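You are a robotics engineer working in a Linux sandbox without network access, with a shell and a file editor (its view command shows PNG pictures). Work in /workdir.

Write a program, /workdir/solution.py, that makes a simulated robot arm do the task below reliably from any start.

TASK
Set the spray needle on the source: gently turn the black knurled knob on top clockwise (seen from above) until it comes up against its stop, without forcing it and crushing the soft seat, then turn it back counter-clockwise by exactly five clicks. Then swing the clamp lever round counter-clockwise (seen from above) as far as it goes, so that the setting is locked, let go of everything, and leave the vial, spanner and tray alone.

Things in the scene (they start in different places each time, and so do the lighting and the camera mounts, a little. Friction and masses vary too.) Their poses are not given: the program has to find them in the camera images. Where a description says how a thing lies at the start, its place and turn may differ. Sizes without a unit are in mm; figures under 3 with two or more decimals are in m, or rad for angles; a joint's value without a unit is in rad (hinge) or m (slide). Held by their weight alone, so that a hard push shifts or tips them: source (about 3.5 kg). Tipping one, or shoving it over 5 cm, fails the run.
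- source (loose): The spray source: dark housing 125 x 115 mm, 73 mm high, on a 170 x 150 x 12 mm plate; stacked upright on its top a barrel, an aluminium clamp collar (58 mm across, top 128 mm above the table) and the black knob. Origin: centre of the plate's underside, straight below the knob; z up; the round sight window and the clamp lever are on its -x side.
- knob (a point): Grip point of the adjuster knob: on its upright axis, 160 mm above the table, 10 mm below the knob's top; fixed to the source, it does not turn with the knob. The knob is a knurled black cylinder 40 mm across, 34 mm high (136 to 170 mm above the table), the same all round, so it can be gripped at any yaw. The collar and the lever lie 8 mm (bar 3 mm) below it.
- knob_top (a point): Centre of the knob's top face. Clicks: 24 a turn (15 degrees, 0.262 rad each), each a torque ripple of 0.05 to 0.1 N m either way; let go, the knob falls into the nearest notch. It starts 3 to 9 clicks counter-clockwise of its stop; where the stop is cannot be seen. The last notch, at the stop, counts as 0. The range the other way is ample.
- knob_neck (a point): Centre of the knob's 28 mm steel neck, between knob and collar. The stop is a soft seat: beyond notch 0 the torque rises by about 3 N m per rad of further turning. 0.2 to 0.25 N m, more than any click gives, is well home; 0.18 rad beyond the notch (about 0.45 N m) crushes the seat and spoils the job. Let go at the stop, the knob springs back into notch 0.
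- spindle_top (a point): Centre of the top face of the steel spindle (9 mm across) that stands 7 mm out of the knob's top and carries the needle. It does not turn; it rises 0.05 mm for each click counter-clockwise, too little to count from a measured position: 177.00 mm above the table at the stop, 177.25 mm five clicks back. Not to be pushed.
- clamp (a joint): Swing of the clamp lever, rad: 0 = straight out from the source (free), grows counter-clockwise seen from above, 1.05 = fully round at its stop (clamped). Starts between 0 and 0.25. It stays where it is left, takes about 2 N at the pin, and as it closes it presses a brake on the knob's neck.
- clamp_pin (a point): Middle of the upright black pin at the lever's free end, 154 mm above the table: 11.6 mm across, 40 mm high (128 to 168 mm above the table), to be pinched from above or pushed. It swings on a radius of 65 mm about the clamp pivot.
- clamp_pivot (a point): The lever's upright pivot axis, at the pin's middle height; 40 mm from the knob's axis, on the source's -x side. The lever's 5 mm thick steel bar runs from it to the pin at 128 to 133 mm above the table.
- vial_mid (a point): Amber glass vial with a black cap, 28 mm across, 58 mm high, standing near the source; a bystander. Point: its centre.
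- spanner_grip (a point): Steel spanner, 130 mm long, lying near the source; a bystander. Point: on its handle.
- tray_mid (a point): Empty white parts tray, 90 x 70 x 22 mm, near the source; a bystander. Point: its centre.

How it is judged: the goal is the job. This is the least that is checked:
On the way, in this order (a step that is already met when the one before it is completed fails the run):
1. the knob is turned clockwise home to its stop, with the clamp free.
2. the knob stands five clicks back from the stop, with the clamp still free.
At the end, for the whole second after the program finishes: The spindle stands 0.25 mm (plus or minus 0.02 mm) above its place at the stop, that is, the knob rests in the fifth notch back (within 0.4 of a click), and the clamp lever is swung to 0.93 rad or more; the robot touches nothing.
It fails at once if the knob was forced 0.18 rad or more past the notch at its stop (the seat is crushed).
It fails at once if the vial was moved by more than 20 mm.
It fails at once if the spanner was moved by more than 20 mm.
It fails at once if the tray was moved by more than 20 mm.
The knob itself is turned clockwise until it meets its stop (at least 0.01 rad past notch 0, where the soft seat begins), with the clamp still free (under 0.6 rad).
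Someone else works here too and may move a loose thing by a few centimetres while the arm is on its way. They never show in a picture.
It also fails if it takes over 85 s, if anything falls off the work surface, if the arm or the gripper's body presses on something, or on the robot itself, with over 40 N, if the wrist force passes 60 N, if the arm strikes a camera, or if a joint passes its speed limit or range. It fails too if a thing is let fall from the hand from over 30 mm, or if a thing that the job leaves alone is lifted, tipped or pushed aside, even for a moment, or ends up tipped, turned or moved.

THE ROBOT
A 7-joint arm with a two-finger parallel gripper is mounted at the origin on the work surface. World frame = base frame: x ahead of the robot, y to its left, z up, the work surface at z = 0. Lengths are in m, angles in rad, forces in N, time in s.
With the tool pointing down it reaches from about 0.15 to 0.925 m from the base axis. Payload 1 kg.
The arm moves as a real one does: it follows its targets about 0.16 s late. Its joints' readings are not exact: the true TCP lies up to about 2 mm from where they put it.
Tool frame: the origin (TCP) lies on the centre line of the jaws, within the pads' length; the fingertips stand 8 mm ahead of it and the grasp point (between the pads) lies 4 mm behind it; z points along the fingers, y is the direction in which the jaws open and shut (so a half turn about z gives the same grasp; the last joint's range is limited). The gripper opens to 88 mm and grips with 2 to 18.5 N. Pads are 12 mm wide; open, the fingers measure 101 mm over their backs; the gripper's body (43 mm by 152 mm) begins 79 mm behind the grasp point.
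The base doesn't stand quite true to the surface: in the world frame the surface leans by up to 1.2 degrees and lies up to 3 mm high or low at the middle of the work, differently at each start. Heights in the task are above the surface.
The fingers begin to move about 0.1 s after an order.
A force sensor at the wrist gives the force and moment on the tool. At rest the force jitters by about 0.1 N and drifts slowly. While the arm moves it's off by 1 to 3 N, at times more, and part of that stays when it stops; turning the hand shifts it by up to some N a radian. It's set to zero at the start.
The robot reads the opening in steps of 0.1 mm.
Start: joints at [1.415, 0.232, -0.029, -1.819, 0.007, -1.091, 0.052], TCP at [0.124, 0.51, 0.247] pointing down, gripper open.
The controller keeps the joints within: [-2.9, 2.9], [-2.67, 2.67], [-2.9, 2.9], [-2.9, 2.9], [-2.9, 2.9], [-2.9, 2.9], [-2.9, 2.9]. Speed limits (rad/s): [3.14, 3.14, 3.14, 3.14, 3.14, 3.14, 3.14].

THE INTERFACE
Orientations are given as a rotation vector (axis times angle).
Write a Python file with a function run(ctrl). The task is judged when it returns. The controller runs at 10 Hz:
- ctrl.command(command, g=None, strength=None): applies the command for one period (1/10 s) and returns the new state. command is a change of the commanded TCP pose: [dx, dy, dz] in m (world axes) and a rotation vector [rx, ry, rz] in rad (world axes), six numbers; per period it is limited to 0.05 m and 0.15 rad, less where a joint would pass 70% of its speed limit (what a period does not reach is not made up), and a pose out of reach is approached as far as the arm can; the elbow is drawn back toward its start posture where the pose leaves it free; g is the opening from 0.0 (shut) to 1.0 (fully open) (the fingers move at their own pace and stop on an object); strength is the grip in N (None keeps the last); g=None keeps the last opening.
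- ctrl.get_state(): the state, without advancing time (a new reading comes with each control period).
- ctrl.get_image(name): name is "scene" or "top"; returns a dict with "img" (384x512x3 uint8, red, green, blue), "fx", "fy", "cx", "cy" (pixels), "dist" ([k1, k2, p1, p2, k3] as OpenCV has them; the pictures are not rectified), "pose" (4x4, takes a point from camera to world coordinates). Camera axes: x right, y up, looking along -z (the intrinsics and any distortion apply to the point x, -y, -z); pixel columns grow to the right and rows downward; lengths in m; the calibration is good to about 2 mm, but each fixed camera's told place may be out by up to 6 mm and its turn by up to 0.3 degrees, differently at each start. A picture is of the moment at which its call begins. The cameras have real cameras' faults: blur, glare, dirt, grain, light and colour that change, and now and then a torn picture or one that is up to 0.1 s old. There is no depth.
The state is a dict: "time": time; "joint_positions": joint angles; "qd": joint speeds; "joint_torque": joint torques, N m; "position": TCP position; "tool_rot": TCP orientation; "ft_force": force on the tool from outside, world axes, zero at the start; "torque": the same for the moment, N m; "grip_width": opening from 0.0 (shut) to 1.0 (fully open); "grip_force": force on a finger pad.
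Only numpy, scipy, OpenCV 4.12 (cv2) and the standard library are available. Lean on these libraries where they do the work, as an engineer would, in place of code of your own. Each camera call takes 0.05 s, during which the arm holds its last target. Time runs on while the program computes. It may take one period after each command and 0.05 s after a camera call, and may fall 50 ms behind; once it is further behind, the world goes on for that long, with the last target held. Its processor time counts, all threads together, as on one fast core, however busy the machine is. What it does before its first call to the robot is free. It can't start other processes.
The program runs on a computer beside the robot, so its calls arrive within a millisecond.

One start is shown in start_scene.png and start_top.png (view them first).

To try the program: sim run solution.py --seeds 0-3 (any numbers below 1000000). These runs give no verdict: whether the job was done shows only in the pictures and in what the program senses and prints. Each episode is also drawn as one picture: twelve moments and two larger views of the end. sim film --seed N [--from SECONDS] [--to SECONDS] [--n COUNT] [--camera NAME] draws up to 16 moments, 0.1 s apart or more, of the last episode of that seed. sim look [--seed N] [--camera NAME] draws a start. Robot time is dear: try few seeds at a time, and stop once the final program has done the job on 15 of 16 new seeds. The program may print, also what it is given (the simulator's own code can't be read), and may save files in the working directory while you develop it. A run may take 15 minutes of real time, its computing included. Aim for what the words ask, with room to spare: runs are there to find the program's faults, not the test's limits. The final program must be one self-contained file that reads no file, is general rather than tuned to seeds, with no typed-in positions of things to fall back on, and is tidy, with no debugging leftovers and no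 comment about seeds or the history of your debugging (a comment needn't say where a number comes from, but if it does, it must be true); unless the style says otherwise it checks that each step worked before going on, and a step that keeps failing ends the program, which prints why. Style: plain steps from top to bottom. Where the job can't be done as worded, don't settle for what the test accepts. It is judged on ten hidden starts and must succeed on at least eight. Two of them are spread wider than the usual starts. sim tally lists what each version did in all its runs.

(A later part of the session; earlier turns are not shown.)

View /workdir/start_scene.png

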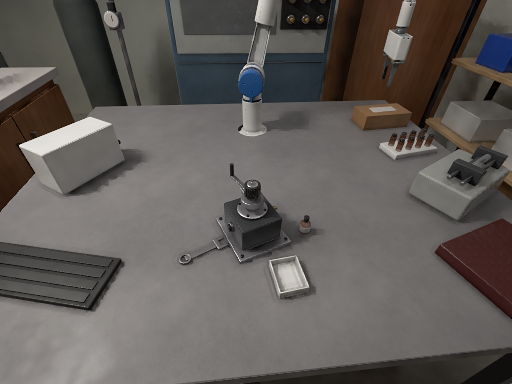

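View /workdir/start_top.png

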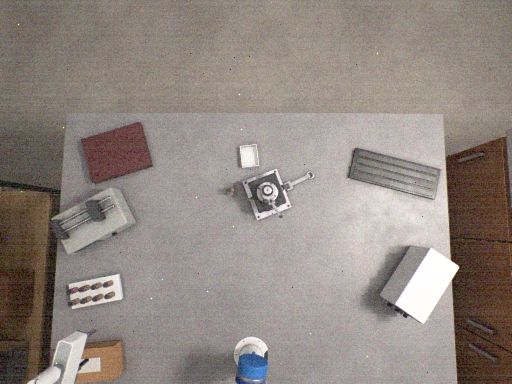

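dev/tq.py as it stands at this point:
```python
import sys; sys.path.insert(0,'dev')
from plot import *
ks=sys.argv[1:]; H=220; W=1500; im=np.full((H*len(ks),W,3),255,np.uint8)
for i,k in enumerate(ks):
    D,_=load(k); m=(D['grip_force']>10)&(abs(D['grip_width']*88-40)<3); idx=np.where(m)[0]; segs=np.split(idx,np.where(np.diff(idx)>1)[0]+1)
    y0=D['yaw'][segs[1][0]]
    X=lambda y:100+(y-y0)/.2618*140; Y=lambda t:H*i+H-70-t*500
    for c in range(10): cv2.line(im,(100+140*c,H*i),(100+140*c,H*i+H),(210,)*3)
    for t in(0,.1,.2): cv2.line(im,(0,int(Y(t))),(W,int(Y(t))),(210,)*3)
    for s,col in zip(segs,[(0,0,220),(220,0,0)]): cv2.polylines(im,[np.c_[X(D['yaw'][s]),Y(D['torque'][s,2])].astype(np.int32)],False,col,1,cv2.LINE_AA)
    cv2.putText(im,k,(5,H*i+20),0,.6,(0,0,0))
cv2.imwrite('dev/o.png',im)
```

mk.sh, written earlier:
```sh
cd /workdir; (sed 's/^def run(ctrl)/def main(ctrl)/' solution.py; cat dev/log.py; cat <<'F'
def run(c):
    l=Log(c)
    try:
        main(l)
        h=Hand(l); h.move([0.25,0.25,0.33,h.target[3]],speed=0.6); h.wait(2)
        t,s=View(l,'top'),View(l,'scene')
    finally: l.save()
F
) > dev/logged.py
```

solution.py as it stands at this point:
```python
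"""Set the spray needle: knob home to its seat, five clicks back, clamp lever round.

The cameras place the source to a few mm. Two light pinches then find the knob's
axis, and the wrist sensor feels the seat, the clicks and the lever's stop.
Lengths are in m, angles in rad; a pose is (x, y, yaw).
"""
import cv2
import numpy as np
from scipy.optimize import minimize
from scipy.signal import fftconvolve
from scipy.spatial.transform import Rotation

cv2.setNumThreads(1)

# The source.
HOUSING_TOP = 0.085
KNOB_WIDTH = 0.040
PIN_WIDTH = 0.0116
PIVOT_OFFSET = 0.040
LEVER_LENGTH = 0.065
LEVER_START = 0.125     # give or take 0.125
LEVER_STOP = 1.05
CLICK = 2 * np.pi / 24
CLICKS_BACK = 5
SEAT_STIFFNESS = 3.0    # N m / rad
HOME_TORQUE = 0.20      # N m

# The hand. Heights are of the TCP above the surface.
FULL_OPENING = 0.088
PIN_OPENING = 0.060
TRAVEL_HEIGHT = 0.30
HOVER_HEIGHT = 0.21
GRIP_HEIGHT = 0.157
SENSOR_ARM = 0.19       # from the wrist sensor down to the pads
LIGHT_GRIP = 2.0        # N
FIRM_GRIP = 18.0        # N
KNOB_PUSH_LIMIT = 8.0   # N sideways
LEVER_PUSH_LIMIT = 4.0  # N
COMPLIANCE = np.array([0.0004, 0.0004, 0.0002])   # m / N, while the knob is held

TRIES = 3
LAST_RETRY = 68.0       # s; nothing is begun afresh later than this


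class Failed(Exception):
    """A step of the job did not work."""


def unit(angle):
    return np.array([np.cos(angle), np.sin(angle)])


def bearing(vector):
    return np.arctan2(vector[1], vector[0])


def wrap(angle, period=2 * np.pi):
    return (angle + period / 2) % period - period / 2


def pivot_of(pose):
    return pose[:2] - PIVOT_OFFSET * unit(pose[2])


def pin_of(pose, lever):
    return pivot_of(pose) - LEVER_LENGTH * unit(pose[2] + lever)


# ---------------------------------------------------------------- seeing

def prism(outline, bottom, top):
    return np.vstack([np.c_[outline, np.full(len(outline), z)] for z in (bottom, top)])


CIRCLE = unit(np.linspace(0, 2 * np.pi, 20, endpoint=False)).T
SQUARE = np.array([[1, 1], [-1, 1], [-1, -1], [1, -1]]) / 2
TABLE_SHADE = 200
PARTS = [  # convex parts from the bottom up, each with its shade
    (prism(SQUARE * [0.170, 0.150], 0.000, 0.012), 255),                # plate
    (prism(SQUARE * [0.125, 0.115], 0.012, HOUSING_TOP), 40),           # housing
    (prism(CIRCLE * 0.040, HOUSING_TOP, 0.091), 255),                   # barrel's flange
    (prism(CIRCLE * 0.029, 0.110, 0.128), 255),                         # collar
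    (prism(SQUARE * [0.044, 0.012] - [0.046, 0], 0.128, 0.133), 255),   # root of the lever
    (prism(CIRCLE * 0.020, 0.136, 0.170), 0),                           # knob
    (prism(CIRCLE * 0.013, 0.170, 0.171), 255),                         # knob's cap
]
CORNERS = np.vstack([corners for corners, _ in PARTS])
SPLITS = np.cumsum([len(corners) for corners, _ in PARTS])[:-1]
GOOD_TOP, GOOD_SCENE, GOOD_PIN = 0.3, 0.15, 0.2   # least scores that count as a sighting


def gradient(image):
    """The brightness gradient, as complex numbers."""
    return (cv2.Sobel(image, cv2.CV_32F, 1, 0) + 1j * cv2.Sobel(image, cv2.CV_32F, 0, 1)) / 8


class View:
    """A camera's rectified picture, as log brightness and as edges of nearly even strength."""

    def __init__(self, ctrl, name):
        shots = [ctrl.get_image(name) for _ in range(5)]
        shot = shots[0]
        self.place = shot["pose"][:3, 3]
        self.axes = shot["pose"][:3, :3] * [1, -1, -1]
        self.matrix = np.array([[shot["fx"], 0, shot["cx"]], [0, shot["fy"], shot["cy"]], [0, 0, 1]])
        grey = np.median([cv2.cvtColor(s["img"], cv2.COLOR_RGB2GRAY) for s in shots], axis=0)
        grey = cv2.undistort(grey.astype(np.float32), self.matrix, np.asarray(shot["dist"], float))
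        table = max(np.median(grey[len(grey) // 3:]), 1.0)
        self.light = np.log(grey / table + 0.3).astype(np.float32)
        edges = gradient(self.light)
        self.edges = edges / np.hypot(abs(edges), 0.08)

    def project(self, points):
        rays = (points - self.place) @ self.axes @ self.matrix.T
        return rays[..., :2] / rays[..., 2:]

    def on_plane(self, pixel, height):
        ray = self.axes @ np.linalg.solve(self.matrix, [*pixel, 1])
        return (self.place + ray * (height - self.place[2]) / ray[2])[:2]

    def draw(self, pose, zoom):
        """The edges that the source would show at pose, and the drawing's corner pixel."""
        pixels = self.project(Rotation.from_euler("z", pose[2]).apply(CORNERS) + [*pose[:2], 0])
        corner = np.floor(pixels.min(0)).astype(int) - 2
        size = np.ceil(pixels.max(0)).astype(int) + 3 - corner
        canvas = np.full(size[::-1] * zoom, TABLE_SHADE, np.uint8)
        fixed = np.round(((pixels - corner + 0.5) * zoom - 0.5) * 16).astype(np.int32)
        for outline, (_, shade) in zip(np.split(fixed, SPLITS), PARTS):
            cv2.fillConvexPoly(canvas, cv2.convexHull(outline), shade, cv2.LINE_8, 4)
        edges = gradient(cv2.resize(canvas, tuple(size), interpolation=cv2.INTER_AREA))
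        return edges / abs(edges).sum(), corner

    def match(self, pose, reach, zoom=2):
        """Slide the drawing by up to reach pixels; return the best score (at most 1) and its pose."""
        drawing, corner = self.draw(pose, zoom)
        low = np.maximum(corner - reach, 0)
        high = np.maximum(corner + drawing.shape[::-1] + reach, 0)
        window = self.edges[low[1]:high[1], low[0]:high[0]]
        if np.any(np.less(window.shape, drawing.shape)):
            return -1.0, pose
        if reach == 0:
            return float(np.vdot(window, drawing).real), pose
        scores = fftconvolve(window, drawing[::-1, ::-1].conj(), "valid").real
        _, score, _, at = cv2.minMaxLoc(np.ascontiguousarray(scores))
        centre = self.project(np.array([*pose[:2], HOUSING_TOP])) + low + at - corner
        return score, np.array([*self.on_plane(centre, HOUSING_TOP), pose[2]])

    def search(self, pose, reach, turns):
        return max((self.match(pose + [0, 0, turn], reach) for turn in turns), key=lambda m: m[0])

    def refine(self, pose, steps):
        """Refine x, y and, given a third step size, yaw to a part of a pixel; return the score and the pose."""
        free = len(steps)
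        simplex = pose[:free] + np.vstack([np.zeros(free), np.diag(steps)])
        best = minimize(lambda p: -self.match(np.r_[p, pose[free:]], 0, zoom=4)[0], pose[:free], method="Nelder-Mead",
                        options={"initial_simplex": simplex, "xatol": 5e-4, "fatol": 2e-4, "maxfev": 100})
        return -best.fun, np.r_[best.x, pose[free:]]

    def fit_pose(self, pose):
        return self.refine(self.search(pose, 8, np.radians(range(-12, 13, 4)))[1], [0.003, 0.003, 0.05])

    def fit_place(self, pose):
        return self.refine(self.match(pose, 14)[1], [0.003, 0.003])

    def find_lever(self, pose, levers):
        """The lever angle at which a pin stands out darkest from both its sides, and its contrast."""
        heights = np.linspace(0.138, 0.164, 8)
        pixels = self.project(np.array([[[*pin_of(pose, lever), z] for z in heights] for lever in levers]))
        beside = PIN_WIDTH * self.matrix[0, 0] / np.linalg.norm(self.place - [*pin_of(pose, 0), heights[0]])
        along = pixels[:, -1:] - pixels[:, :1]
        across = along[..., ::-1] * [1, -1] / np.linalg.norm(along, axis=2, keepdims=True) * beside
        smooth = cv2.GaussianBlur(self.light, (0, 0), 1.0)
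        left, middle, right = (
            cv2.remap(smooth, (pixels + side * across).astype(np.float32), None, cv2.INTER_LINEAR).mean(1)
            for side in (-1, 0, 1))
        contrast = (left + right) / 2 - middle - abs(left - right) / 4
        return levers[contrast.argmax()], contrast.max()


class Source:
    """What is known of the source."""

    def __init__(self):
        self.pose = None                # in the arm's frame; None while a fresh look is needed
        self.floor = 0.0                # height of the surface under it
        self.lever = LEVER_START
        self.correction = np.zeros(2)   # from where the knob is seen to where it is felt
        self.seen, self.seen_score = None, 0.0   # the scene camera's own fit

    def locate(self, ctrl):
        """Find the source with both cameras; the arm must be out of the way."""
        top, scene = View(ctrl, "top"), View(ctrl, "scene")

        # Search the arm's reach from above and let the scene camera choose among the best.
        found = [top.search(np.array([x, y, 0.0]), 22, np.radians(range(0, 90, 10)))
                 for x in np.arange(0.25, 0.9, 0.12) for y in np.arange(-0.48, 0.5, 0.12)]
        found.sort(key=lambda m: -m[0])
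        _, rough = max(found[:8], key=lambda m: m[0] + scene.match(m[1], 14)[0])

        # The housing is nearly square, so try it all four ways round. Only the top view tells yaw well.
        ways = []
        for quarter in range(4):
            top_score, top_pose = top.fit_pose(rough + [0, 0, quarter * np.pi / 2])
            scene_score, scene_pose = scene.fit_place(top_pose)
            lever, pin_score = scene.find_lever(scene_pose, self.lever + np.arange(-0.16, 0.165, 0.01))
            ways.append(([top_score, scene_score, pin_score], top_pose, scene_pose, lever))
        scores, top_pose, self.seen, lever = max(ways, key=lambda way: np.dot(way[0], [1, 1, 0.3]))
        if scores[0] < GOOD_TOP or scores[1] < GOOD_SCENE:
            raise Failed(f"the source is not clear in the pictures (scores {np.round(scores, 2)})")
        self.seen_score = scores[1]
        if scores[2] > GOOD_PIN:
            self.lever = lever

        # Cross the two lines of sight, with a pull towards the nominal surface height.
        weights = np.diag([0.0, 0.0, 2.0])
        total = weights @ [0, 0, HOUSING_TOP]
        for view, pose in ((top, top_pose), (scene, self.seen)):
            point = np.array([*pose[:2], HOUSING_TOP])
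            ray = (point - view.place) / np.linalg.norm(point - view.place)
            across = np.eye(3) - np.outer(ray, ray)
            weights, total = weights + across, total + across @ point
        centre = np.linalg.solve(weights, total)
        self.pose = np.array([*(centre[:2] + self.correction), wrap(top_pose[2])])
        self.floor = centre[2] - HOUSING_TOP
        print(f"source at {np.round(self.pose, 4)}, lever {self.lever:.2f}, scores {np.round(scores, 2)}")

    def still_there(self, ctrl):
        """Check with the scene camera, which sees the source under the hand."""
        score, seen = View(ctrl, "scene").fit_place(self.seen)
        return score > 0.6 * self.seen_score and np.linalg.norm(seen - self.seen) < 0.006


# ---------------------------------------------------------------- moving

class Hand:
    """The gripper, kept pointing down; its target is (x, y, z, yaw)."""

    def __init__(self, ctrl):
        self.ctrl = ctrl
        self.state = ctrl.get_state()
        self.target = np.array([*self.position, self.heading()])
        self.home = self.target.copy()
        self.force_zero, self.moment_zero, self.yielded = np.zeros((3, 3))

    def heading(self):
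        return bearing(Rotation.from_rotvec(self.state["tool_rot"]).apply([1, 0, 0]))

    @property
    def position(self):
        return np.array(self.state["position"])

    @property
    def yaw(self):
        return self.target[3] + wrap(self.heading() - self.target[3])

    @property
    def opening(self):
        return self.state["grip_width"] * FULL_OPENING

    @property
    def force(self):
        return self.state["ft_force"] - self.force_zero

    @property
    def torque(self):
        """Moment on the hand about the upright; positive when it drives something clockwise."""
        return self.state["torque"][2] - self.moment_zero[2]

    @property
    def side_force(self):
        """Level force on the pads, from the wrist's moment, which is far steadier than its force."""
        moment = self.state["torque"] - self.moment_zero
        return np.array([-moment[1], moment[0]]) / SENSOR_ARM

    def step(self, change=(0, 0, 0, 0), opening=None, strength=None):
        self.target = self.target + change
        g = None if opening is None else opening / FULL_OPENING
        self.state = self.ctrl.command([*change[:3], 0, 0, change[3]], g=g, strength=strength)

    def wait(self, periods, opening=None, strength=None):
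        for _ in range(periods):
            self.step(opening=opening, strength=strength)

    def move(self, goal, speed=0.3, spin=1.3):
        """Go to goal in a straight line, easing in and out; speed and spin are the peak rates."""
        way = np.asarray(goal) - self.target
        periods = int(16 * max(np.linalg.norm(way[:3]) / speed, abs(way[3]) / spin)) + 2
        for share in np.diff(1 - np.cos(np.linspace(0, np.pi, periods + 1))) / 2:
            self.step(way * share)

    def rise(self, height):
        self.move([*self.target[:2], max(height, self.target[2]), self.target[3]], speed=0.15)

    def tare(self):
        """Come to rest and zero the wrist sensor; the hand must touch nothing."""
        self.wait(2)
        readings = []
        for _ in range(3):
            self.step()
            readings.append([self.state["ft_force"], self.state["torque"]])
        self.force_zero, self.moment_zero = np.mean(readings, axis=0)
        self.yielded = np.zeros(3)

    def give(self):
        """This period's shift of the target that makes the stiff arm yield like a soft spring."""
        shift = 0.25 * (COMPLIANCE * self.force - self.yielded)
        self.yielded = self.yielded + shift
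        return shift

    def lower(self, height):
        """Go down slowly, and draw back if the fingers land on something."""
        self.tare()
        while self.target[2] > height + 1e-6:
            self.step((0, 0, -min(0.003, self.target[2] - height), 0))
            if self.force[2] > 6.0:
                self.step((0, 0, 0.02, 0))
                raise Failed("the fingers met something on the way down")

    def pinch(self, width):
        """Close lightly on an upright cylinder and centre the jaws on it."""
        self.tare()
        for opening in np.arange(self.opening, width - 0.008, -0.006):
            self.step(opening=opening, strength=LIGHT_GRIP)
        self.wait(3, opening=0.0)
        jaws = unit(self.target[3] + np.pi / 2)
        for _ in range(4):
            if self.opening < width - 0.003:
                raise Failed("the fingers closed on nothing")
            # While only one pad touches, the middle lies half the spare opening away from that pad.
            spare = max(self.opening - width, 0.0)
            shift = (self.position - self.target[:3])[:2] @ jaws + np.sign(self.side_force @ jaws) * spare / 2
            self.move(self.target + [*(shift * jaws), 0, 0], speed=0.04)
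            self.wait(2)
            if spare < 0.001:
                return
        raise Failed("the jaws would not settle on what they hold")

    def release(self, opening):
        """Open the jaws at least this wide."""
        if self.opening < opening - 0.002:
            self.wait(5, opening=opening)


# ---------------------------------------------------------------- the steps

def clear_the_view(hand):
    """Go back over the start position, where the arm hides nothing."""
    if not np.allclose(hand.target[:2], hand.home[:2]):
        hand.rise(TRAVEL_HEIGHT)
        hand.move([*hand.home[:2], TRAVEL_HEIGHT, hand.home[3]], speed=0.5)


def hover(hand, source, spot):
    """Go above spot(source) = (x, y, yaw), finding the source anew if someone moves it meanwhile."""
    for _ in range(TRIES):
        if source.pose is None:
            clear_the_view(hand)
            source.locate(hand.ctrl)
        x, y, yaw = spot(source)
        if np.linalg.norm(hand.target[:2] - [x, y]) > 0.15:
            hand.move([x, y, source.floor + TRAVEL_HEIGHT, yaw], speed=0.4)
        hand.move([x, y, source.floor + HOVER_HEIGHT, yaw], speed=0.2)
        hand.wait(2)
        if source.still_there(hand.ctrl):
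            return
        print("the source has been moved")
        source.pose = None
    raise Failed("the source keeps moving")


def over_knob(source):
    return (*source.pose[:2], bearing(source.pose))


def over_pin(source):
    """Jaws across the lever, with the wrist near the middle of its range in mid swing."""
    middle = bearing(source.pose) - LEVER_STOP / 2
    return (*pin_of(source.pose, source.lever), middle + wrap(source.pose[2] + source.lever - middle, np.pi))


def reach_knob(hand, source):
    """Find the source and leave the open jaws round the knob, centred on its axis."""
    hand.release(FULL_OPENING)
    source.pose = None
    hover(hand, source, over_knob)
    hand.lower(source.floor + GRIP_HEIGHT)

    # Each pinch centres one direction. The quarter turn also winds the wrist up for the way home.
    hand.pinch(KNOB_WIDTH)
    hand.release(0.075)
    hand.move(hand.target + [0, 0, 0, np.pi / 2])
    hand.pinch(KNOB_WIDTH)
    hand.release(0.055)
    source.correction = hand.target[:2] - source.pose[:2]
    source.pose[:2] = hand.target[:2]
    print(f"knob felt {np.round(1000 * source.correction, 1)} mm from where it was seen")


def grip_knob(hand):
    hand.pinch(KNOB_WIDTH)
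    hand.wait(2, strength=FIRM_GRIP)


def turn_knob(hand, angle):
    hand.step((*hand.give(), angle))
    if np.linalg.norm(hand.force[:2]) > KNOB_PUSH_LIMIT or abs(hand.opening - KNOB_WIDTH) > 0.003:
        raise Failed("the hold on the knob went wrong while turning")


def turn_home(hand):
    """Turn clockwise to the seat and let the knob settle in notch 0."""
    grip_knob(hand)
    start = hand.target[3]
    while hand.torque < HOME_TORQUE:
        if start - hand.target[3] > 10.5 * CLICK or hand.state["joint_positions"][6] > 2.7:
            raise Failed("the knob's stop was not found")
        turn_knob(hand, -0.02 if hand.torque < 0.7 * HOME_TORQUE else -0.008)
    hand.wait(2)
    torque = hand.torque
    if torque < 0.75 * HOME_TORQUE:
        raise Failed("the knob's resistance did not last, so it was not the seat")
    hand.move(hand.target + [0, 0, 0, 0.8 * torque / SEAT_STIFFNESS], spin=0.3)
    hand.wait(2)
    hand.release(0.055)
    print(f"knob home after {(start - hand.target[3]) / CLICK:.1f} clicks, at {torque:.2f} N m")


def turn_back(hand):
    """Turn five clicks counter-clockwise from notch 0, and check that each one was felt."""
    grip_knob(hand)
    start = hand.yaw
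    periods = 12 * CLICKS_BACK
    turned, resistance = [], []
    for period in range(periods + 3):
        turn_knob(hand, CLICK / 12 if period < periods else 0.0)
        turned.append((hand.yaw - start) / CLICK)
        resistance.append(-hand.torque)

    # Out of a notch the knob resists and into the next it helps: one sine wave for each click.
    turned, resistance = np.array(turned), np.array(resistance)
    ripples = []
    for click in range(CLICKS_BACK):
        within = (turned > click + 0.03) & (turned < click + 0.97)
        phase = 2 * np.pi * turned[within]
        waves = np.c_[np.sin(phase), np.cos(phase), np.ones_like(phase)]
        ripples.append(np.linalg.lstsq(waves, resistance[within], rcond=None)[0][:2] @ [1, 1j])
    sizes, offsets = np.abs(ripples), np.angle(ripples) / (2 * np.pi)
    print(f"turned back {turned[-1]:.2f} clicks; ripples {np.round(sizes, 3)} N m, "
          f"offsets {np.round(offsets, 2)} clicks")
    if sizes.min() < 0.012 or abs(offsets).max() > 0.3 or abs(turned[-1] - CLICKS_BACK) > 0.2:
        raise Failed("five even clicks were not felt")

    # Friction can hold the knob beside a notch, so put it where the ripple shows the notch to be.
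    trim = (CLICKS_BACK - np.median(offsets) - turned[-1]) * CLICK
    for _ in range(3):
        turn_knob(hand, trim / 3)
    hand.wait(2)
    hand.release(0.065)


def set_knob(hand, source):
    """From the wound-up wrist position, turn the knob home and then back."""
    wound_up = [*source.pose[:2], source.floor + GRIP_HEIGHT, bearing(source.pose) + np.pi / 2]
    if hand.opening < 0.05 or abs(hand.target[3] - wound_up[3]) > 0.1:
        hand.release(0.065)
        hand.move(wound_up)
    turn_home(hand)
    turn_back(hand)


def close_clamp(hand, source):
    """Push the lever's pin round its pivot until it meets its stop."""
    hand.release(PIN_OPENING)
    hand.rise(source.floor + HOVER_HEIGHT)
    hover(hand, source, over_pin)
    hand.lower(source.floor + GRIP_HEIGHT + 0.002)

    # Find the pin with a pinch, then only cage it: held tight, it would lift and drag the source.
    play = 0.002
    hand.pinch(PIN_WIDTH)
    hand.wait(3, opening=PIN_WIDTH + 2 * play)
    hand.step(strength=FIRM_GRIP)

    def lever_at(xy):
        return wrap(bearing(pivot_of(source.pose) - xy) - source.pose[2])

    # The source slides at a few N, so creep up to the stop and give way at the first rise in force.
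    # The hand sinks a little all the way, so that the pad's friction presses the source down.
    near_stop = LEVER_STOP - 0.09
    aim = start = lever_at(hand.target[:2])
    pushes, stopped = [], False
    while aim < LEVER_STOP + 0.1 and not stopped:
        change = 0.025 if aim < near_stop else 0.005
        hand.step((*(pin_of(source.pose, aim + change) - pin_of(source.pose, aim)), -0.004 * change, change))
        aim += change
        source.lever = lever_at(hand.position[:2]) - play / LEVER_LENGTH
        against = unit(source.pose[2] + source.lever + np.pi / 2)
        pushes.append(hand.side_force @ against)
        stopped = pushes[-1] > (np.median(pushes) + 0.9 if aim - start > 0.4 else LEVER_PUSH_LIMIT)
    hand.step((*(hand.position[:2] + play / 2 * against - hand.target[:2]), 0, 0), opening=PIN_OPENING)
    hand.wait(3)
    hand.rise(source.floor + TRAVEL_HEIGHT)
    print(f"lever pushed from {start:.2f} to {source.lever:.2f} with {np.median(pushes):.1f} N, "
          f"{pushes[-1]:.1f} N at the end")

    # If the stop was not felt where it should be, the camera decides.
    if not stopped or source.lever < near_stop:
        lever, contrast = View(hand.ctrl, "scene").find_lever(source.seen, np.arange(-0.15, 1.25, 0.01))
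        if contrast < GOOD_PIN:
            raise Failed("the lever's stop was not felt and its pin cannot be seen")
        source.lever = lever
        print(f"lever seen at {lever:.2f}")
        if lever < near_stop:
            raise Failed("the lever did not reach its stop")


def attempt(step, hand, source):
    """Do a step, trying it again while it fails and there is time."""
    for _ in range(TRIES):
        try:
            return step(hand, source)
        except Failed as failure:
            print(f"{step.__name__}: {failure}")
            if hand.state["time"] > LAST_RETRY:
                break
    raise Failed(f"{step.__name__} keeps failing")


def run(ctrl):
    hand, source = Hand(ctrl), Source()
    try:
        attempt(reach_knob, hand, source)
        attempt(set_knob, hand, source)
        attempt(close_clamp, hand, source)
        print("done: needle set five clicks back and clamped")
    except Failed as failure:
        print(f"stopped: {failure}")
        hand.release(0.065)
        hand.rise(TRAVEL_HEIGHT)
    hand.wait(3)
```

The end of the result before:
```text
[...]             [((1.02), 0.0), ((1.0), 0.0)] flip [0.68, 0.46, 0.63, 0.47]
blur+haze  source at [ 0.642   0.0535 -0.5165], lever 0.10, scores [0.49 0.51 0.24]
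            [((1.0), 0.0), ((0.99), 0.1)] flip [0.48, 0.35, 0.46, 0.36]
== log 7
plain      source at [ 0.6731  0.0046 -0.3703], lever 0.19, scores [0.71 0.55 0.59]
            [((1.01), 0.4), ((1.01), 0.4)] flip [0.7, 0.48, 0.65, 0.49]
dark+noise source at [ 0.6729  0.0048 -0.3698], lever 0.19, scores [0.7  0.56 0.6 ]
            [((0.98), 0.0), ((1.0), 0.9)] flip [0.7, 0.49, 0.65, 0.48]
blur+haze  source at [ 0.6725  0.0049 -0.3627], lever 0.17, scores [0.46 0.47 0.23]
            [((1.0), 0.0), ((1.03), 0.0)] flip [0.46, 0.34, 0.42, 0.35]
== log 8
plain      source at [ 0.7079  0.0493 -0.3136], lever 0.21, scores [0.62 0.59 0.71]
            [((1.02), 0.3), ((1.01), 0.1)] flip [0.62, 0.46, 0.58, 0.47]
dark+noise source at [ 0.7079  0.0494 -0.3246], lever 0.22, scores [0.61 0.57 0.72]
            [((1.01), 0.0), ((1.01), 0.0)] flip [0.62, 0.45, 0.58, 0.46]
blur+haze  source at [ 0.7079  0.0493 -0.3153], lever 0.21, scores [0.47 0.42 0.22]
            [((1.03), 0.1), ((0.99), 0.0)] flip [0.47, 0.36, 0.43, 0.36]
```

```bash
cd /workdir; python3 - <<'E'
s=open('solution.py').read()
def rep(a,b):
    global s
    assert s.count(a)==1,a
    s=s.replace(a,b)
rep('''    pushes, stopped = [], False
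    while aim < LEVER_STOP + 0.1 and not stopped:
''','''    pushes = []
    while True:
''')
rep('''else LEVER_PUSH_LIMIT)
''','''else LEVER_PUSH_LIMIT)
        if stopped or aim > LEVER_STOP + 0.1:
            break
''')
open('solution.py','w').write(s)
E
sh dev/mk.sh
cat dev/logged.py - > dev/inj1.py <<'E'
_loc=Source.locate; _n=[0]
def loc(s,c):
    _loc(s,c); _n[0]+=1
    if _n[0]==1: s.pose[:2]+=[.02,-.025]; s.seen[:2]+=[.02,-.025]
Source.locate=loc
E
cat dev/logged.py - > dev/inj2.py <<'E'
_tk=turn_knob; _n=[0]
def turn_knob(h,a):
    _tk(h,a)
    if a>0.01:
        _n[0]+=1
        if _n[0]==28: raise Failed('injected')
LEVER_PUSH_LIMIT=1.0
_cc=close_clamp
def close_clamp(h,s):
    global LEVER_PUSH_LIMIT
    try: _cc(h,s)
    finally: LEVER_PUSH_LIMIT=4.0
E
sim run dev/inj1.py --seeds 8; sim run dev/inj2.py --seeds 9; python3 dev/tq.py 9 10
```

```text
seed 8: ran (66.35 s, 1.1 s of it while the program computed)
  peaks (forces smoothed over 0.04 s; joint_speed as a share of its limit): {'wrist_N': 5.89, 'joint_speed': 0.34}
  printed:
    source at [0.6134 0.2418 0.3334], lever 0.05, scores [0.64 0.31 0.73]
    the source has been moved
    source at [0.6132 0.242  0.3352], lever 0.04, scores [0.65 0.31 0.74]
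    knob felt [-6.   1.5] mm from where it was seen
    knob home after 8.1 clicks, at 0.24 N m
    turned back 5.00 clicks; ripples [0.035 0.032 0.035 0.037 0.033] N m, offsets [-0.    0.01  0.01 -0.03 -0.03] clicks
    lever pushed from 0.05 to 1.06 with 2.0 N, 2.9 N at the end
    done: needle set five clicks back and clamped
    log 9
seed 8 drawn, picture: /workdir/pics/film_12_8.png
1 run
seed 9: ran (80.7 s, 0.5 s of it while the program computed)
  peaks (forces smoothed over 0.04 s; joint_speed as a share of its limit): {'wrist_N': 5.59, 'joint_speed': 0.34}
  printed:
    source at [ 0.679  -0.1139  0.3461], lever 0.20, scores [0.59 0.33 0.92]
    knob felt [-5.5 -2.5] mm from where it was seen
    knob home after 7.0 clicks, at 0.24 N m
    set_knob: injected
    knob home after 2.3 clicks, at 0.25 N m
    turned back 5.00 clicks; ripples [0.028 0.033 0.022 0.038 0.033] N m, offsets [ 0.04 -0.   -0.03 -0.02 -0.03] clicks
    lever pushed from 0.20 to 0.21 with 0.0 N, 2.0 N at the end
    lever seen at 0.22
    close_clamp: the lever did not reach its stop
    lever pushed from 0.23 to 1.03 with 1.9 N, 3.3 N at the end
    done: needle set five clicks back and clamped
    log 10
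seed 9 drawn, picture: /workdir/pics/film_13_9.png
1 run
```

```bash
cd /workdir; sed -n '255,520p' solution.py; awk 'length>120' solution.py
```

```bash
cd /workdir; sim run solution.py --seeds 100-107
```

```text

    @property
    def opening(self):
        return self.state["grip_width"] * FULL_OPENING

    @property
    def force(self):
        return self.state["ft_force"] - self.force_zero

    @property
    def torque(self):
        """Moment on the hand about the upright; positive when it drives something clockwise."""
        return self.state["torque"][2] - self.moment_zero[2]

    @property
    def side_force(self):
        """Level force on the pads, from the wrist's moment, which is far steadier than its force."""
        moment = self.state["torque"] - self.moment_zero
        return np.array([-moment[1], moment[0]]) / SENSOR_ARM

    def step(self, change=(0, 0, 0, 0), opening=None, strength=None):
        self.target = self.target + change
        g = None if opening is None else opening / FULL_OPENING
        self.state = self.ctrl.command([*change[:3], 0, 0, change[3]], g=g, strength=strength)

    def wait(self, periods, opening=None, strength=None):
        for _ in range(periods):
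            self.step(opening=opening, strength=strength)

    def move(self, goal, speed=0.3, spin=1.3):
        """Go to goal in a straight line, easing in and out; speed and spin are the peak rates."""
        way = np.asarray(goal) - self.target
        periods = int(16 * max(np.linalg.norm(way[:3]) / speed, abs(way[3]) / spin)) + 2
        for share in np.diff(1 - np.cos(np.linspace(0, np.pi, periods + 1))) / 2:
            self.step(way * share)

    def rise(self, height):
        self.move([*self.target[:2], max(height, self.target[2]), self.target[3]], speed=0.15)

    def tare(self):
        """Come to rest and zero the wrist sensor; the hand must touch nothing."""
        self.wait(2)
        readings = []
        for _ in range(3):
            self.step()
            readings.append([self.state["ft_force"], self.state["torque"]])
        self.force_zero, self.moment_zero = np.mean(readings, axis=0)
        self.yielded = np.zeros(3)

    def give(self):
        """This period's shift of the target that makes the stiff arm yield like a soft spring."""
        shift = 0.25 * (COMPLIANCE * self.force - self.yielded)
        self.yielded = self.yielded + shift
        return shift

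    def lower(self, height):
        """Go down slowly, and draw back if the fingers land on something."""
        self.tare()
        while self.target[2] > height + 1e-6:
            self.step((0, 0, -min(0.003, self.target[2] - height), 0))
            if self.force[2] > 6.0:
                self.step((0, 0, 0.02, 0))
                raise Failed("the fingers met something on the way down")

    def pinch(self, width):
        """Close lightly on an upright cylinder and centre the jaws on it."""
        self.tare()
        for opening in np.arange(self.opening, width - 0.008, -0.006):
            self.step(opening=opening, strength=LIGHT_GRIP)
        self.wait(3, opening=0.0)
        jaws = unit(self.target[3] + np.pi / 2)
        for _ in range(4):
            if self.opening < width - 0.003:
                raise Failed("the fingers closed on nothing")
            # While only one pad touches, the middle lies half the spare opening away from that pad.
            spare = max(self.opening - width, 0.0)
            shift = (self.position - self.target[:3])[:2] @ jaws + np.sign(self.side_force @ jaws) * spare / 2
            self.move(self.target + [*(shift * jaws), 0, 0], speed=0.04)
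            self.wait(2)
            if spare < 0.001:
                return
        raise Failed("the jaws would not settle on what they hold")

    def release(self, opening):
        """Open the jaws at least this wide."""
        if self.opening < opening - 0.002:
            self.wait(5, opening=opening)


# ---------------------------------------------------------------- the steps

def clear_the_view(hand):
    """Go back over the start position, where the arm hides nothing."""
    if not np.allclose(hand.target[:2], hand.home[:2]):
        hand.rise(TRAVEL_HEIGHT)
        hand.move([*hand.home[:2], TRAVEL_HEIGHT, hand.home[3]], speed=0.5)


def hover(hand, source, spot):
    """Go above spot(source) = (x, y, yaw), finding the source anew if someone moves it meanwhile."""
    for _ in range(TRIES):
        if source.pose is None:
            clear_the_view(hand)
            source.locate(hand.ctrl)
        x, y, yaw = spot(source)
        if np.linalg.norm(hand.target[:2] - [x, y]) > 0.15:
            hand.move([x, y, source.floor + TRAVEL_HEIGHT, yaw], speed=0.4)
        hand.move([x, y, source.floor + HOVER_HEIGHT, yaw], speed=0.2)
        hand.wait(2)
        if source.still_there(hand.ctrl):
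            return
        print("the source has been moved")
        source.pose = None
    raise Failed("the source keeps moving")


def over_knob(source):
    return (*source.pose[:2], bearing(source.pose))


def over_pin(source):
    """Jaws across the lever, with the wrist near the middle of its range in mid swing."""
    middle = bearing(source.pose) - LEVER_STOP / 2
    return (*pin_of(source.pose, source.lever), middle + wrap(source.pose[2] + source.lever - middle, np.pi))


def reach_knob(hand, source):
    """Find the source and leave the open jaws round the knob, centred on its axis."""
    hand.release(FULL_OPENING)
    source.pose = None
    hover(hand, source, over_knob)
    hand.lower(source.floor + GRIP_HEIGHT)

    # Each pinch centres one direction. The quarter turn also winds the wrist up for the way home.
    hand.pinch(KNOB_WIDTH)
    hand.release(0.075)
    hand.move(hand.target + [0, 0, 0, np.pi / 2])
    hand.pinch(KNOB_WIDTH)
    hand.release(0.055)
    source.correction = hand.target[:2] - source.pose[:2]
    source.pose[:2] = hand.target[:2]
    print(f"knob felt {np.round(1000 * source.correction, 1)} mm from where it was seen")


def grip_knob(hand):
    hand.pinch(KNOB_WIDTH)
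    hand.wait(2, strength=FIRM_GRIP)


def turn_knob(hand, angle):
    hand.step((*hand.give(), angle))
    if np.linalg.norm(hand.force[:2]) > KNOB_PUSH_LIMIT or abs(hand.opening - KNOB_WIDTH) > 0.003:
        raise Failed("the hold on the knob went wrong while turning")


def turn_home(hand):
    """Turn clockwise to the seat and let the knob settle in notch 0."""
    grip_knob(hand)
    start = hand.target[3]
    while hand.torque < HOME_TORQUE:
        if start - hand.target[3] > 10.5 * CLICK or hand.state["joint_positions"][6] > 2.7:
            raise Failed("the knob's stop was not found")
        turn_knob(hand, -0.02 if hand.torque < 0.7 * HOME_TORQUE else -0.008)
    hand.wait(2)
    torque = hand.torque
    if torque < 0.75 * HOME_TORQUE:
        raise Failed("the knob's resistance did not last, so it was not the seat")
    hand.move(hand.target + [0, 0, 0, 0.8 * torque / SEAT_STIFFNESS], spin=0.3)
    hand.wait(2)
    hand.release(0.055)
    print(f"knob home after {(start - hand.target[3]) / CLICK:.1f} clicks, at {torque:.2f} N m")


def turn_back(hand):
    """Turn five clicks counter-clockwise from notch 0, and check that each one was felt."""
    grip_knob(hand)
    start = hand.yaw
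    periods = 12 * CLICKS_BACK
    turned, resistance = [], []
    for period in range(periods + 3):
        turn_knob(hand, CLICK / 12 if period < periods else 0.0)
        turned.append((hand.yaw - start) / CLICK)
        resistance.append(-hand.torque)

    # Out of a notch the knob resists and into the next it helps: one sine wave for each click.
    turned, resistance = np.array(turned), np.array(resistance)
    ripples = []
    for click in range(CLICKS_BACK):
        within = (turned > click + 0.03) & (turned < click + 0.97)
        phase = 2 * np.pi * turned[within]
        waves = np.c_[np.sin(phase), np.cos(phase), np.ones_like(phase)]
        ripples.append(np.linalg.lstsq(waves, resistance[within], rcond=None)[0][:2] @ [1, 1j])
    sizes, offsets = np.abs(ripples), np.angle(ripples) / (2 * np.pi)
    print(f"turned back {turned[-1]:.2f} clicks; ripples {np.round(sizes, 3)} N m, "
          f"offsets {np.round(offsets, 2)} clicks")
    if sizes.min() < 0.012 or abs(offsets).max() > 0.3 or abs(turned[-1] - CLICKS_BACK) > 0.2:
        raise Failed("five even clicks were not felt")

    # Friction can hold the knob beside a notch, so put it where the ripple shows the notch to be.
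    trim = (CLICKS_BACK - np.median(offsets) - turned[-1]) * CLICK
    for _ in range(3):
        turn_knob(hand, trim / 3)
    hand.wait(2)
    hand.release(0.065)


def set_knob(hand, source):
    """From the wound-up wrist position, turn the knob home and then back."""
    wound_up = [*source.pose[:2], source.floor + GRIP_HEIGHT, bearing(source.pose) + np.pi / 2]
    if hand.opening < 0.05 or abs(hand.target[3] - wound_up[3]) > 0.1:
        hand.release(0.065)
        hand.move(wound_up)
    turn_home(hand)
    turn_back(hand)


def close_clamp(hand, source):
    """Push the lever's pin round its pivot until it meets its stop."""
    hand.release(PIN_OPENING)
    hand.rise(source.floor + HOVER_HEIGHT)
    hover(hand, source, over_pin)
    hand.lower(source.floor + GRIP_HEIGHT + 0.002)

    # Find the pin with a pinch, then only cage it: held tight, it would lift and drag the source.
    play = 0.002
    hand.pinch(PIN_WIDTH)
    hand.wait(3, opening=PIN_WIDTH + 2 * play)
    hand.step(strength=FIRM_GRIP)

    def lever_at(xy):
        return wrap(bearing(pivot_of(source.pose) - xy) - source.pose[2])

    # The source slides at a few N, so creep up to the stop and give way at the first rise in force.
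    # The hand sinks a little all the way, so that the pad's friction presses the source down.
    near_stop = LEVER_STOP - 0.09
    aim = start = lever_at(hand.target[:2])
    pushes = []
    while True:
        change = 0.025 if aim < near_stop else 0.005
        hand.step((*(pin_of(source.pose, aim + change) - pin_of(source.pose, aim)), -0.004 * change, change))
        aim += change
        source.lever = lever_at(hand.position[:2]) - play / LEVER_LENGTH
        against = unit(source.pose[2] + source.lever + np.pi / 2)
        pushes.append(hand.side_force @ against)
        stopped = pushes[-1] > (np.median(pushes) + 0.9 if aim - start > 0.4 else LEVER_PUSH_LIMIT)
        if stopped or aim > LEVER_STOP + 0.1:
            break
    hand.step((*(hand.position[:2] + play / 2 * against - hand.target[:2]), 0, 0), opening=PIN_OPENING)
    hand.wait(3)
    hand.rise(source.floor + TRAVEL_HEIGHT)
    print(f"lever pushed from {start:.2f} to {source.lever:.2f} with {np.median(pushes):.1f} N, "
          f"{pushes[-1]:.1f} N at the end")

    # If the stop was not felt where it should be, the camera decides.
    if not stopped or source.lever < near_stop:
        lever, contrast = View(hand.ctrl, "scene").find_lever(source.seen, np.arange(-0.15, 1.25, 0.01))
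        if contrast < GOOD_PIN:
            raise Failed("the lever's stop was not felt and its pin cannot be seen")
        source.lever = lever
        print(f"lever seen at {lever:.2f}")
        if lever < near_stop:
            raise Failed("the lever did not reach its stop")


def attempt(step, hand, source):
    """Do a step, trying it again while it fails and there is time."""
```

```text
seed 100: ran (56.22 s, 0.42 s of it while the program computed)
  peaks (forces smoothed over 0.04 s; joint_speed as a share of its limit): {'wrist_N': 5.14, 'joint_speed': 0.38}
  printed:
    source at [ 0.6098  0.1467 -0.5348], lever 0.11, scores [0.65 0.56 0.5 ]
    knob felt [1.5 0.5] mm from where it was seen
    knob home after 8.8 clicks, at 0.26 N m
    turned back 5.00 clicks; ripples [0.036 0.038 0.029 0.029 0.038] N m, offsets [-0.02  0.01 -0.03 -0.03 -0.02] clicks
    lever pushed from 0.11 to 1.03 with 1.9 N, 3.2 N at the end
    done: needle set five clicks back and clamped
seed 101: ran (51.93 s, 0.53 s of it while the program computed)
  peaks (forces smoothed over 0.04 s; joint_speed as a share of its limit): {'wrist_N': 5.41, 'joint_speed': 0.34}
  printed:
    source at [ 0.5817 -0.0386  0.1173], lever 0.22, scores [0.7  0.43 0.77]
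    knob felt [-1.9 -1.3] mm from where it was seen
    knob home after 5.1 clicks, at 0.26 N m
    turned back 5.00 clicks; ripples [0.032 0.035 0.035 0.033 0.034] N m, offsets [ 0.05 -0.03 -0.03 -0.   -0.02] clicks
    lever pushed from 0.21 to 1.04 with 1.9 N, 3.2 N at the end
    done: needle set five clicks back and clamped
seed 102: ran (54.61 s, 0.41 s of it while the program computed)
  peaks (forces smoothed over 0.04 s; joint_speed as a share of its limit): {'wrist_N': 5.19, 'joint_speed': 0.36}
  printed:
    source at [ 0.6125  0.126  -0.2496], lever 0.15, scores [0.69 0.5  0.76]
    knob felt [-1.3 -2.6] mm from where it was seen
    knob home after 7.1 clicks, at 0.23 N m
    turned back 5.00 clicks; ripples [0.032 0.03  0.032 0.029 0.035] N m, offsets [-0.    0.02 -0.02 -0.01 -0.  ] clicks
    lever pushed from 0.13 to 1.06 with 2.0 N, 3.1 N at the end
    done: needle set five clicks back and clamped
seed 103: ran (56.06 s, 0.46 s of it while the program computed)
  peaks (forces smoothed over 0.04 s; joint_speed as a share of its limit): {'wrist_N': 4.94, 'joint_speed': 0.34}
  printed:
    source at [ 0.605  -0.1528  0.4345], lever 0.02, scores [0.7  0.43 0.74]
    knob felt [-1.8 -3.7] mm from where it was seen
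    knob home after 8.1 clicks, at 0.23 N m
    turned back 5.00 clicks; ripples [0.034 0.033 0.037 0.033 0.034] N m, offsets [-0.    0.02  0.    0.   -0.01] clicks
    lever pushed from 0.02 to 1.05 with 1.9 N, 2.9 N at the end
    done: needle set five clicks back and clamped
seed 104: ran (52.71 s, 0.41 s of it while the program computed)
  peaks (forces smoothed over 0.04 s; joint_speed as a share of its limit): {'wrist_N': 5.42, 'joint_speed': 0.38}
  printed:
    source at [ 0.6224  0.074  -0.4468], lever 0.18, scores [0.72 0.46 1.04]
    knob felt [ 4.6 -4.1] mm from where it was seen
    knob home after 5.1 clicks, at 0.26 N m
    turned back 5.00 clicks; ripples [0.029 0.026 0.023 0.028 0.03 ] N m, offsets [-0.02  0.01  0.01 -0.01 -0.  ] clicks
    lever pushed from 0.18 to 1.05 with 1.9 N, 3.3 N at the end
    done: needle set five clicks back and clamped
seed 105: ran (53.63 s, 0.42 s of it while the program computed)
  peaks (forces smoothed over 0.04 s; joint_speed as a share of its limit): {'wrist_N': 5.7, 'joint_speed': 0.36}
  printed:
    source at [0.6666 0.2075 0.0102], lever 0.07, scores [0.6  0.46 0.76]
    knob felt [-0.7 -4.7] mm from where it was seen
    knob home after 5.5 clicks, at 0.22 N m
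    turned back 5.00 clicks; ripples [0.028 0.019 0.033 0.027 0.032] N m, offsets [-0.01 -0.03 -0.02 -0.   -0.02] clicks
    lever pushed from 0.05 to 1.05 with 1.9 N, 3.0 N at the end
    done: needle set five clicks back and clamped
seed 106: ran (57.59 s, 0.39 s of it while the program computed)
  peaks (forces smoothed over 0.04 s; joint_speed as a share of its limit): {'wrist_N': 5.74, 'joint_speed': 0.34}
  printed:
    source at [ 0.6034 -0.239  -0.0421], lever 0.06, scores [0.66 0.31 0.82]
    knob felt [-2.5  0.9] mm from where it was seen
    knob home after 8.7 clicks, at 0.27 N m
    turned back 5.00 clicks; ripples [0.031 0.029 0.032 0.034 0.035] N m, offsets [-0.03 -0.01 -0.02 -0.01 -0.02] clicks
    lever pushed from 0.04 to 1.05 with 1.9 N, 3.5 N at the end
    done: needle set five clicks back and clamped
seed 107: ran (53.84 s, 0.44 s of it while the program computed)
  peaks (forces smoothed over 0.04 s; joint_speed as a share of its limit): {'wrist_N': 5.57, 'joint_speed': 0.34}
  printed:
    source at [ 0.6989 -0.0604  0.2816], lever 0.03, scores [0.67 0.4  0.69]
    knob felt [-1.   2.8] mm from where it was seen
    knob home after 6.1 clicks, at 0.24 N m
    turned back 5.00 clicks; ripples [0.038 0.035 0.036 0.034 0.033] N m, offsets [ 0.01 -0.    0.04  0.02 -0.  ] clicks
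    lever pushed from 0.02 to 1.05 with 1.9 N, 3.4 N at the end
    done: needle set five clicks back and clamped
seed 100 drawn, picture: /workdir/pics/film_21_100.png
seed 101 drawn, picture: /workdir/pics/film_21_101.png
seed 102 drawn, picture: /workdir/pics/film_21_102.png
seed 103 drawn, picture: /workdir/pics/film_21_103.png
seed 104 drawn, picture: /workdir/pics/film_21_104.png
seed 105 drawn, picture: /workdir/pics/film_21_105.png
seed 106 drawn, picture: /workdir/pics/film_21_106.png
seed 107 drawn, picture: /workdir/pics/film_21_107.png
8 run
```

```bash
cd /workdir; sim run solution.py --seeds 108-115; sim tally; python3 - <<'E'
import cv2,glob,numpy as np
T=[]
for s in range(100,116):
    im=cv2.imread(sorted(glob.glob(f'/workdir/pics/film_*_{s}.png'))[-1]); c=im[675+130:675+370,600+160:600+480]
    c=cv2.resize(c,(400,300),interpolation=cv2.INTER_CUBIC); c=np.clip(c*(125/np.median(c)),0,255).astype(np.uint8); cv2.putText(c,str(s),(5,20),0,.6,(0,255,255),2); T.append(c)
cv2.imwrite('/workdir/dev/o.png',np.vstack([np.hstack(T[i:i+4]) for i in range(0,16,4)]))
E
```

View /workdir/dev/o.png

```text
seed 108: ran (52.71 s, 0.41 s of it while the program computed)
  peaks (forces smoothed over 0.04 s; joint_speed as a share of its limit): {'wrist_N': 5.23, 'joint_speed': 0.35}
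  printed:
    source at [ 0.6914 -0.065  -0.1822], lever 0.03, scores [0.74 0.69 0.72]
    knob felt [ 2.  -0.8] mm from where it was seen
    knob home after 4.6 clicks, at 0.21 N m
    turned back 5.00 clicks; ripples [0.03  0.03  0.029 0.035 0.034] N m, offsets [ 0.01  0.01  0.03 -0.   -0.01] clicks
    lever pushed from 0.02 to 1.06 with 1.9 N, 3.2 N at the end
    done: needle set five clicks back and clamped
seed 109: ran (54.13 s, 0.33 s of it while the program computed)
  peaks (forces smoothed over 0.04 s; joint_speed as a share of its limit): {'wrist_N': 5.77, 'joint_speed': 0.36}
  printed:
    source at [ 0.6198  0.114  -0.2118], lever 0.05, scores [0.69 0.46 0.76]
    knob felt [0.8 1.1] mm from where it was seen
    knob home after 6.7 clicks, at 0.22 N m
    turned back 5.00 clicks; ripples [0.031 0.027 0.027 0.026 0.03 ] N m, offsets [ 0.01  0.01  0.05 -0.05  0.  ] clicks
    lever pushed from 0.05 to 1.06 with 1.9 N, 3.1 N at the end
    done: needle set five clicks back and clamped
seed 110: ran (51.6 s, 0.4 s of it while the program computed)
  peaks (forces smoothed over 0.04 s; joint_speed as a share of its limit): {'wrist_N': 5.02, 'joint_speed': 0.36}
  printed:
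    source at [0.582  0.0838 0.0129], lever 0.21, scores [0.71 0.36 0.51]
    knob felt [ 5.8 -2.1] mm from where it was seen
    knob home after 4.6 clicks, at 0.26 N m
    turned back 5.00 clicks; ripples [0.024 0.041 0.028 0.032 0.03 ] N m, offsets [-0.01 -0.01  0.    0.02 -0.01] clicks
    lever pushed from 0.20 to 1.04 with 2.0 N, 3.1 N at the end
    done: needle set five clicks back and clamped
seed 111: ran (55.43 s, 0.42 s of it while the program computed)
  peaks (forces smoothed over 0.04 s; joint_speed as a share of its limit): {'wrist_N': 5.2, 'joint_speed': 0.34}
  printed:
    source at [ 0.6425 -0.112   0.1928], lever 0.02, scores [0.66 0.49 0.96]
    knob felt [1.9 2.8] mm from where it was seen
    knob home after 7.6 clicks, at 0.23 N m
    turned back 5.00 clicks; ripples [0.032 0.031 0.028 0.033 0.028] N m, offsets [-0.03 -0.    0.01  0.    0.01] clicks
    lever pushed from 0.02 to 1.05 with 2.0 N, 3.1 N at the end
    done: needle set five clicks back and clamped
seed 112: ran (52.69 s, 0.39 s of it while the program computed)
  peaks (forces smoothed over 0.04 s; joint_speed as a share of its limit): {'wrist_N': 5.37, 'joint_speed': 0.38}
  printed:
    source at [ 0.6171  0.0133 -0.5769], lever 0.13, scores [0.67 0.42 0.67]
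    knob felt [-2.  -2.9] mm from where it was seen
    knob home after 4.0 clicks, at 0.26 N m
    turned back 5.00 clicks; ripples [0.028 0.034 0.033 0.036 0.029] N m, offsets [-0.01  0.    0.    0.02  0.03] clicks
    lever pushed from 0.12 to 1.05 with 2.0 N, 2.9 N at the end
    done: needle set five clicks back and clamped
seed 113: ran (52.73 s, 0.43 s of it while the program computed)
  peaks (forces smoothed over 0.04 s; joint_speed as a share of its limit): {'wrist_N': 5.18, 'joint_speed': 0.34}
  printed:
    source at [ 0.65   -0.0186  0.1342], lever 0.25, scores [0.68 0.58 0.73]
    knob felt [-1.4 -2.6] mm from where it was seen
    knob home after 6.1 clicks, at 0.23 N m
    turned back 5.00 clicks; ripples [0.025 0.028 0.027 0.028 0.023] N m, offsets [ 0.02  0.01 -0.04 -0.02  0.03] clicks
    lever pushed from 0.24 to 1.05 with 2.0 N, 3.3 N at the end
    done: needle set five clicks back and clamped
seed 114: ran (53.42 s, 0.42 s of it while the program computed)
  peaks (forces smoothed over 0.04 s; joint_speed as a share of its limit): {'wrist_N': 5.41, 'joint_speed': 0.34}
  printed:
    source at [ 0.5721 -0.1077  0.2487], lever 0.16, scores [0.71 0.43 0.57]
    knob felt [3.6 1.2] mm from where it was seen
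    knob home after 6.7 clicks, at 0.26 N m
    turned back 5.00 clicks; ripples [0.032 0.028 0.031 0.029 0.036] N m, offsets [ 0.    0.03  0.01  0.02 -0.01] clicks
    lever pushed from 0.15 to 1.05 with 1.9 N, 3.1 N at the end
    done: needle set five clicks back and clamped
seed 115: ran (49.76 s, 0.36 s of it while the program computed)
  peaks (forces smoothed over 0.04 s; joint_speed as a share of its limit): {'wrist_N': 5.14, 'joint_speed': 0.34}
  printed:
    source at [ 0.6386 -0.0368  0.3872], lever 0.02, scores [0.6  0.45 0.69]
    knob felt [0.1 1.5] mm from where it was seen
    knob home after 3.1 clicks, at 0.23 N m
    turned back 5.00 clicks; ripples [0.029 0.034 0.035 0.022 0.03 ] N m, offsets [ 0.01 -0.01 -0.03 -0.01 -0.  ] clicks
    lever pushed from 0.02 to 1.05 with 2.0 N, 3.1 N at the end
    done: needle set five clicks back and clamped
seed 108 drawn, picture: /workdir/pics/film_29_108.png
seed 109 drawn, picture: /workdir/pics/film_29_109.png
seed 110 drawn, picture: /workdir/pics/film_29_110.png
seed 111 drawn, picture: /workdir/pics/film_29_111.png
seed 112 drawn, picture: /workdir/pics/film_29_112.png
seed 113 drawn, picture: /workdir/pics/film_29_113.png
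seed 114 drawn, picture: /workdir/pics/film_29_114.png
seed 115 drawn, picture: /workdir/pics/film_29_115.png
8 run
version 1, dev/probe.py: 2 runs, on seeds 0-1; peak wrist force 0 N, highest fall 0 mm, largest shift of a thing to be left alone 0 mm
version 2, dev/e1.py: 1 runs, on seeds 0; peak wrist force 8 N, highest fall 0 mm, largest shift of a thing to be left alone 0 mm
version 3, dev/logged.py: 1 runs, on seeds 1; peak wrist force 10 N, highest fall 0 mm, largest shift of a thing to be left alone 11 mm
version 4, dev/logged.py: 1 runs, on seeds 1; peak wrist force 6 N, highest fall 0 mm, largest shift of a thing to be left alone 0 mm
version 5, dev/logged.py: 6 runs, on seeds 2-7; peak wrist force 7 N, highest fall 0 mm, largest shift of a thing to be left alone 0 mm
version 6, dev/inj1.py: 1 runs, on seeds 8; peak wrist force 6 N, highest fall 0 mm, largest shift of a thing to be left alone 0 mm
version 7, dev/inj2.py: 1 runs, on seeds 9; peak wrist force 6 N, highest fall 0 mm, largest shift of a thing to be left alone 0 mm
version 8, solution.py as it stands: 16 runs, on seeds 100-115; peak wrist force 6 N, highest fall 0 mm, largest shift of a thing to be left alone 0 mm
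```

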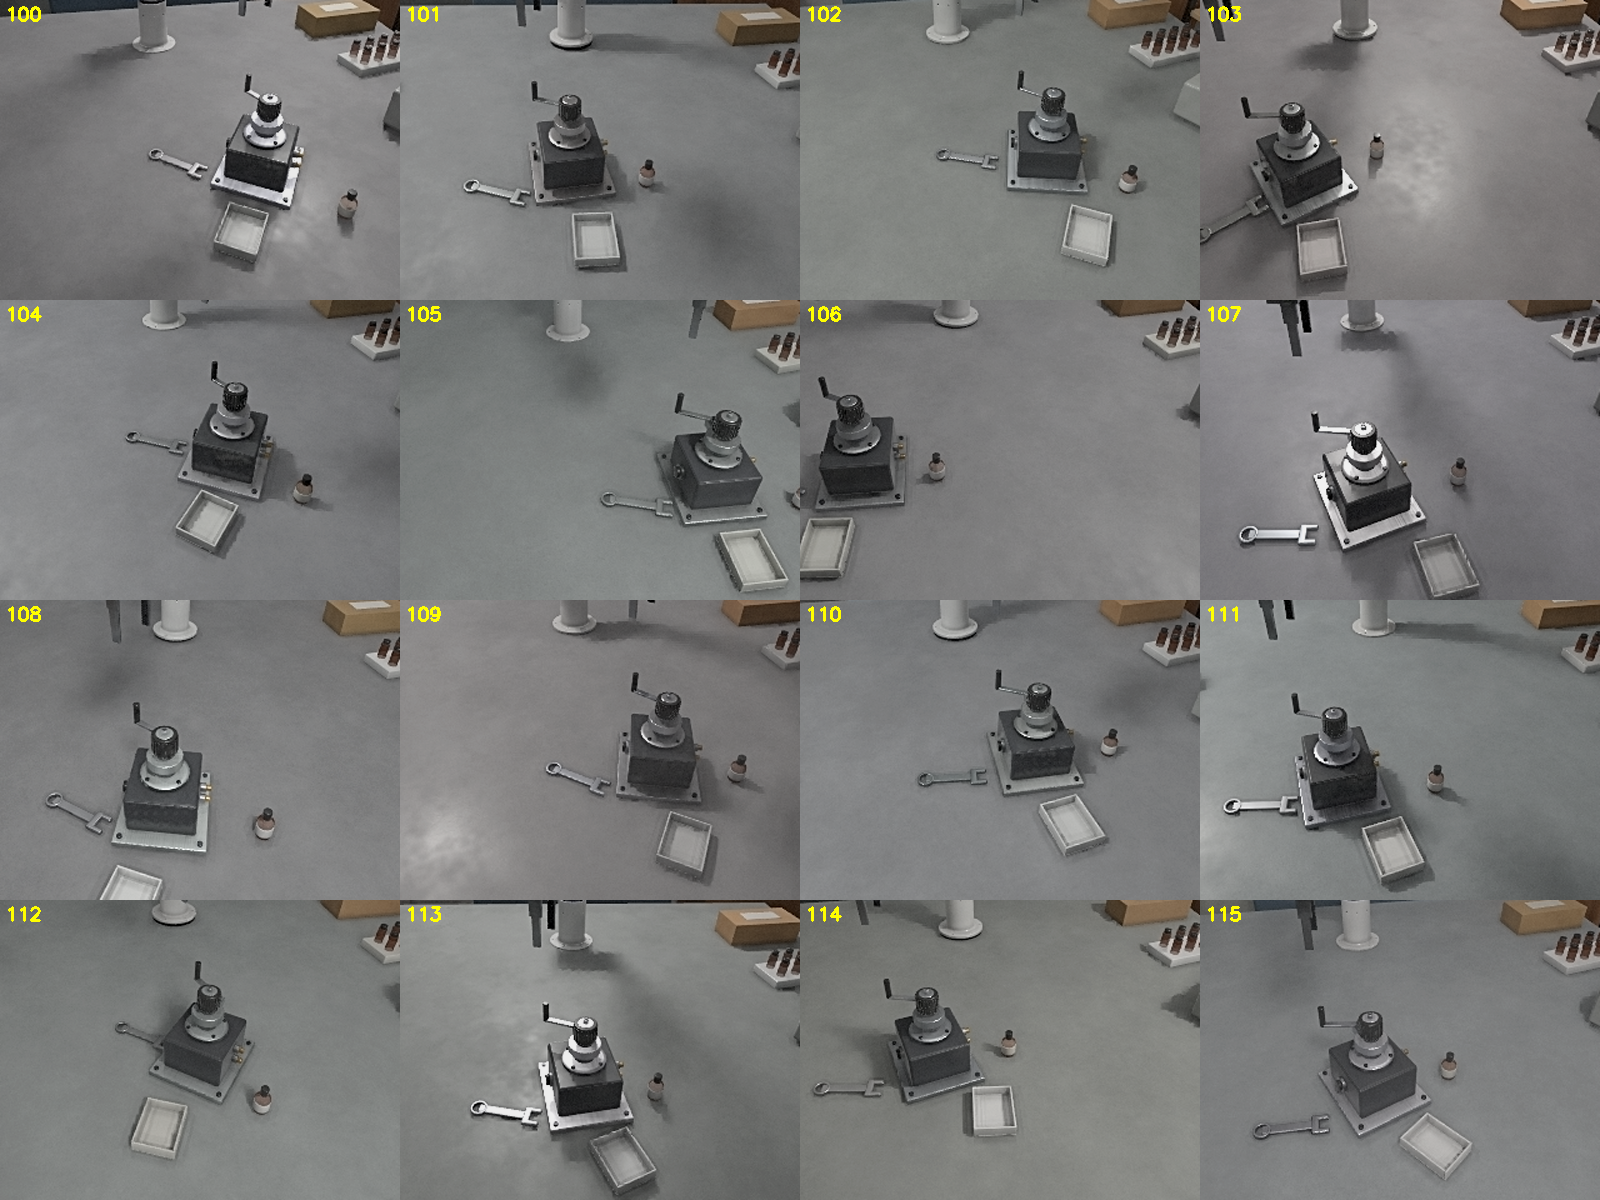

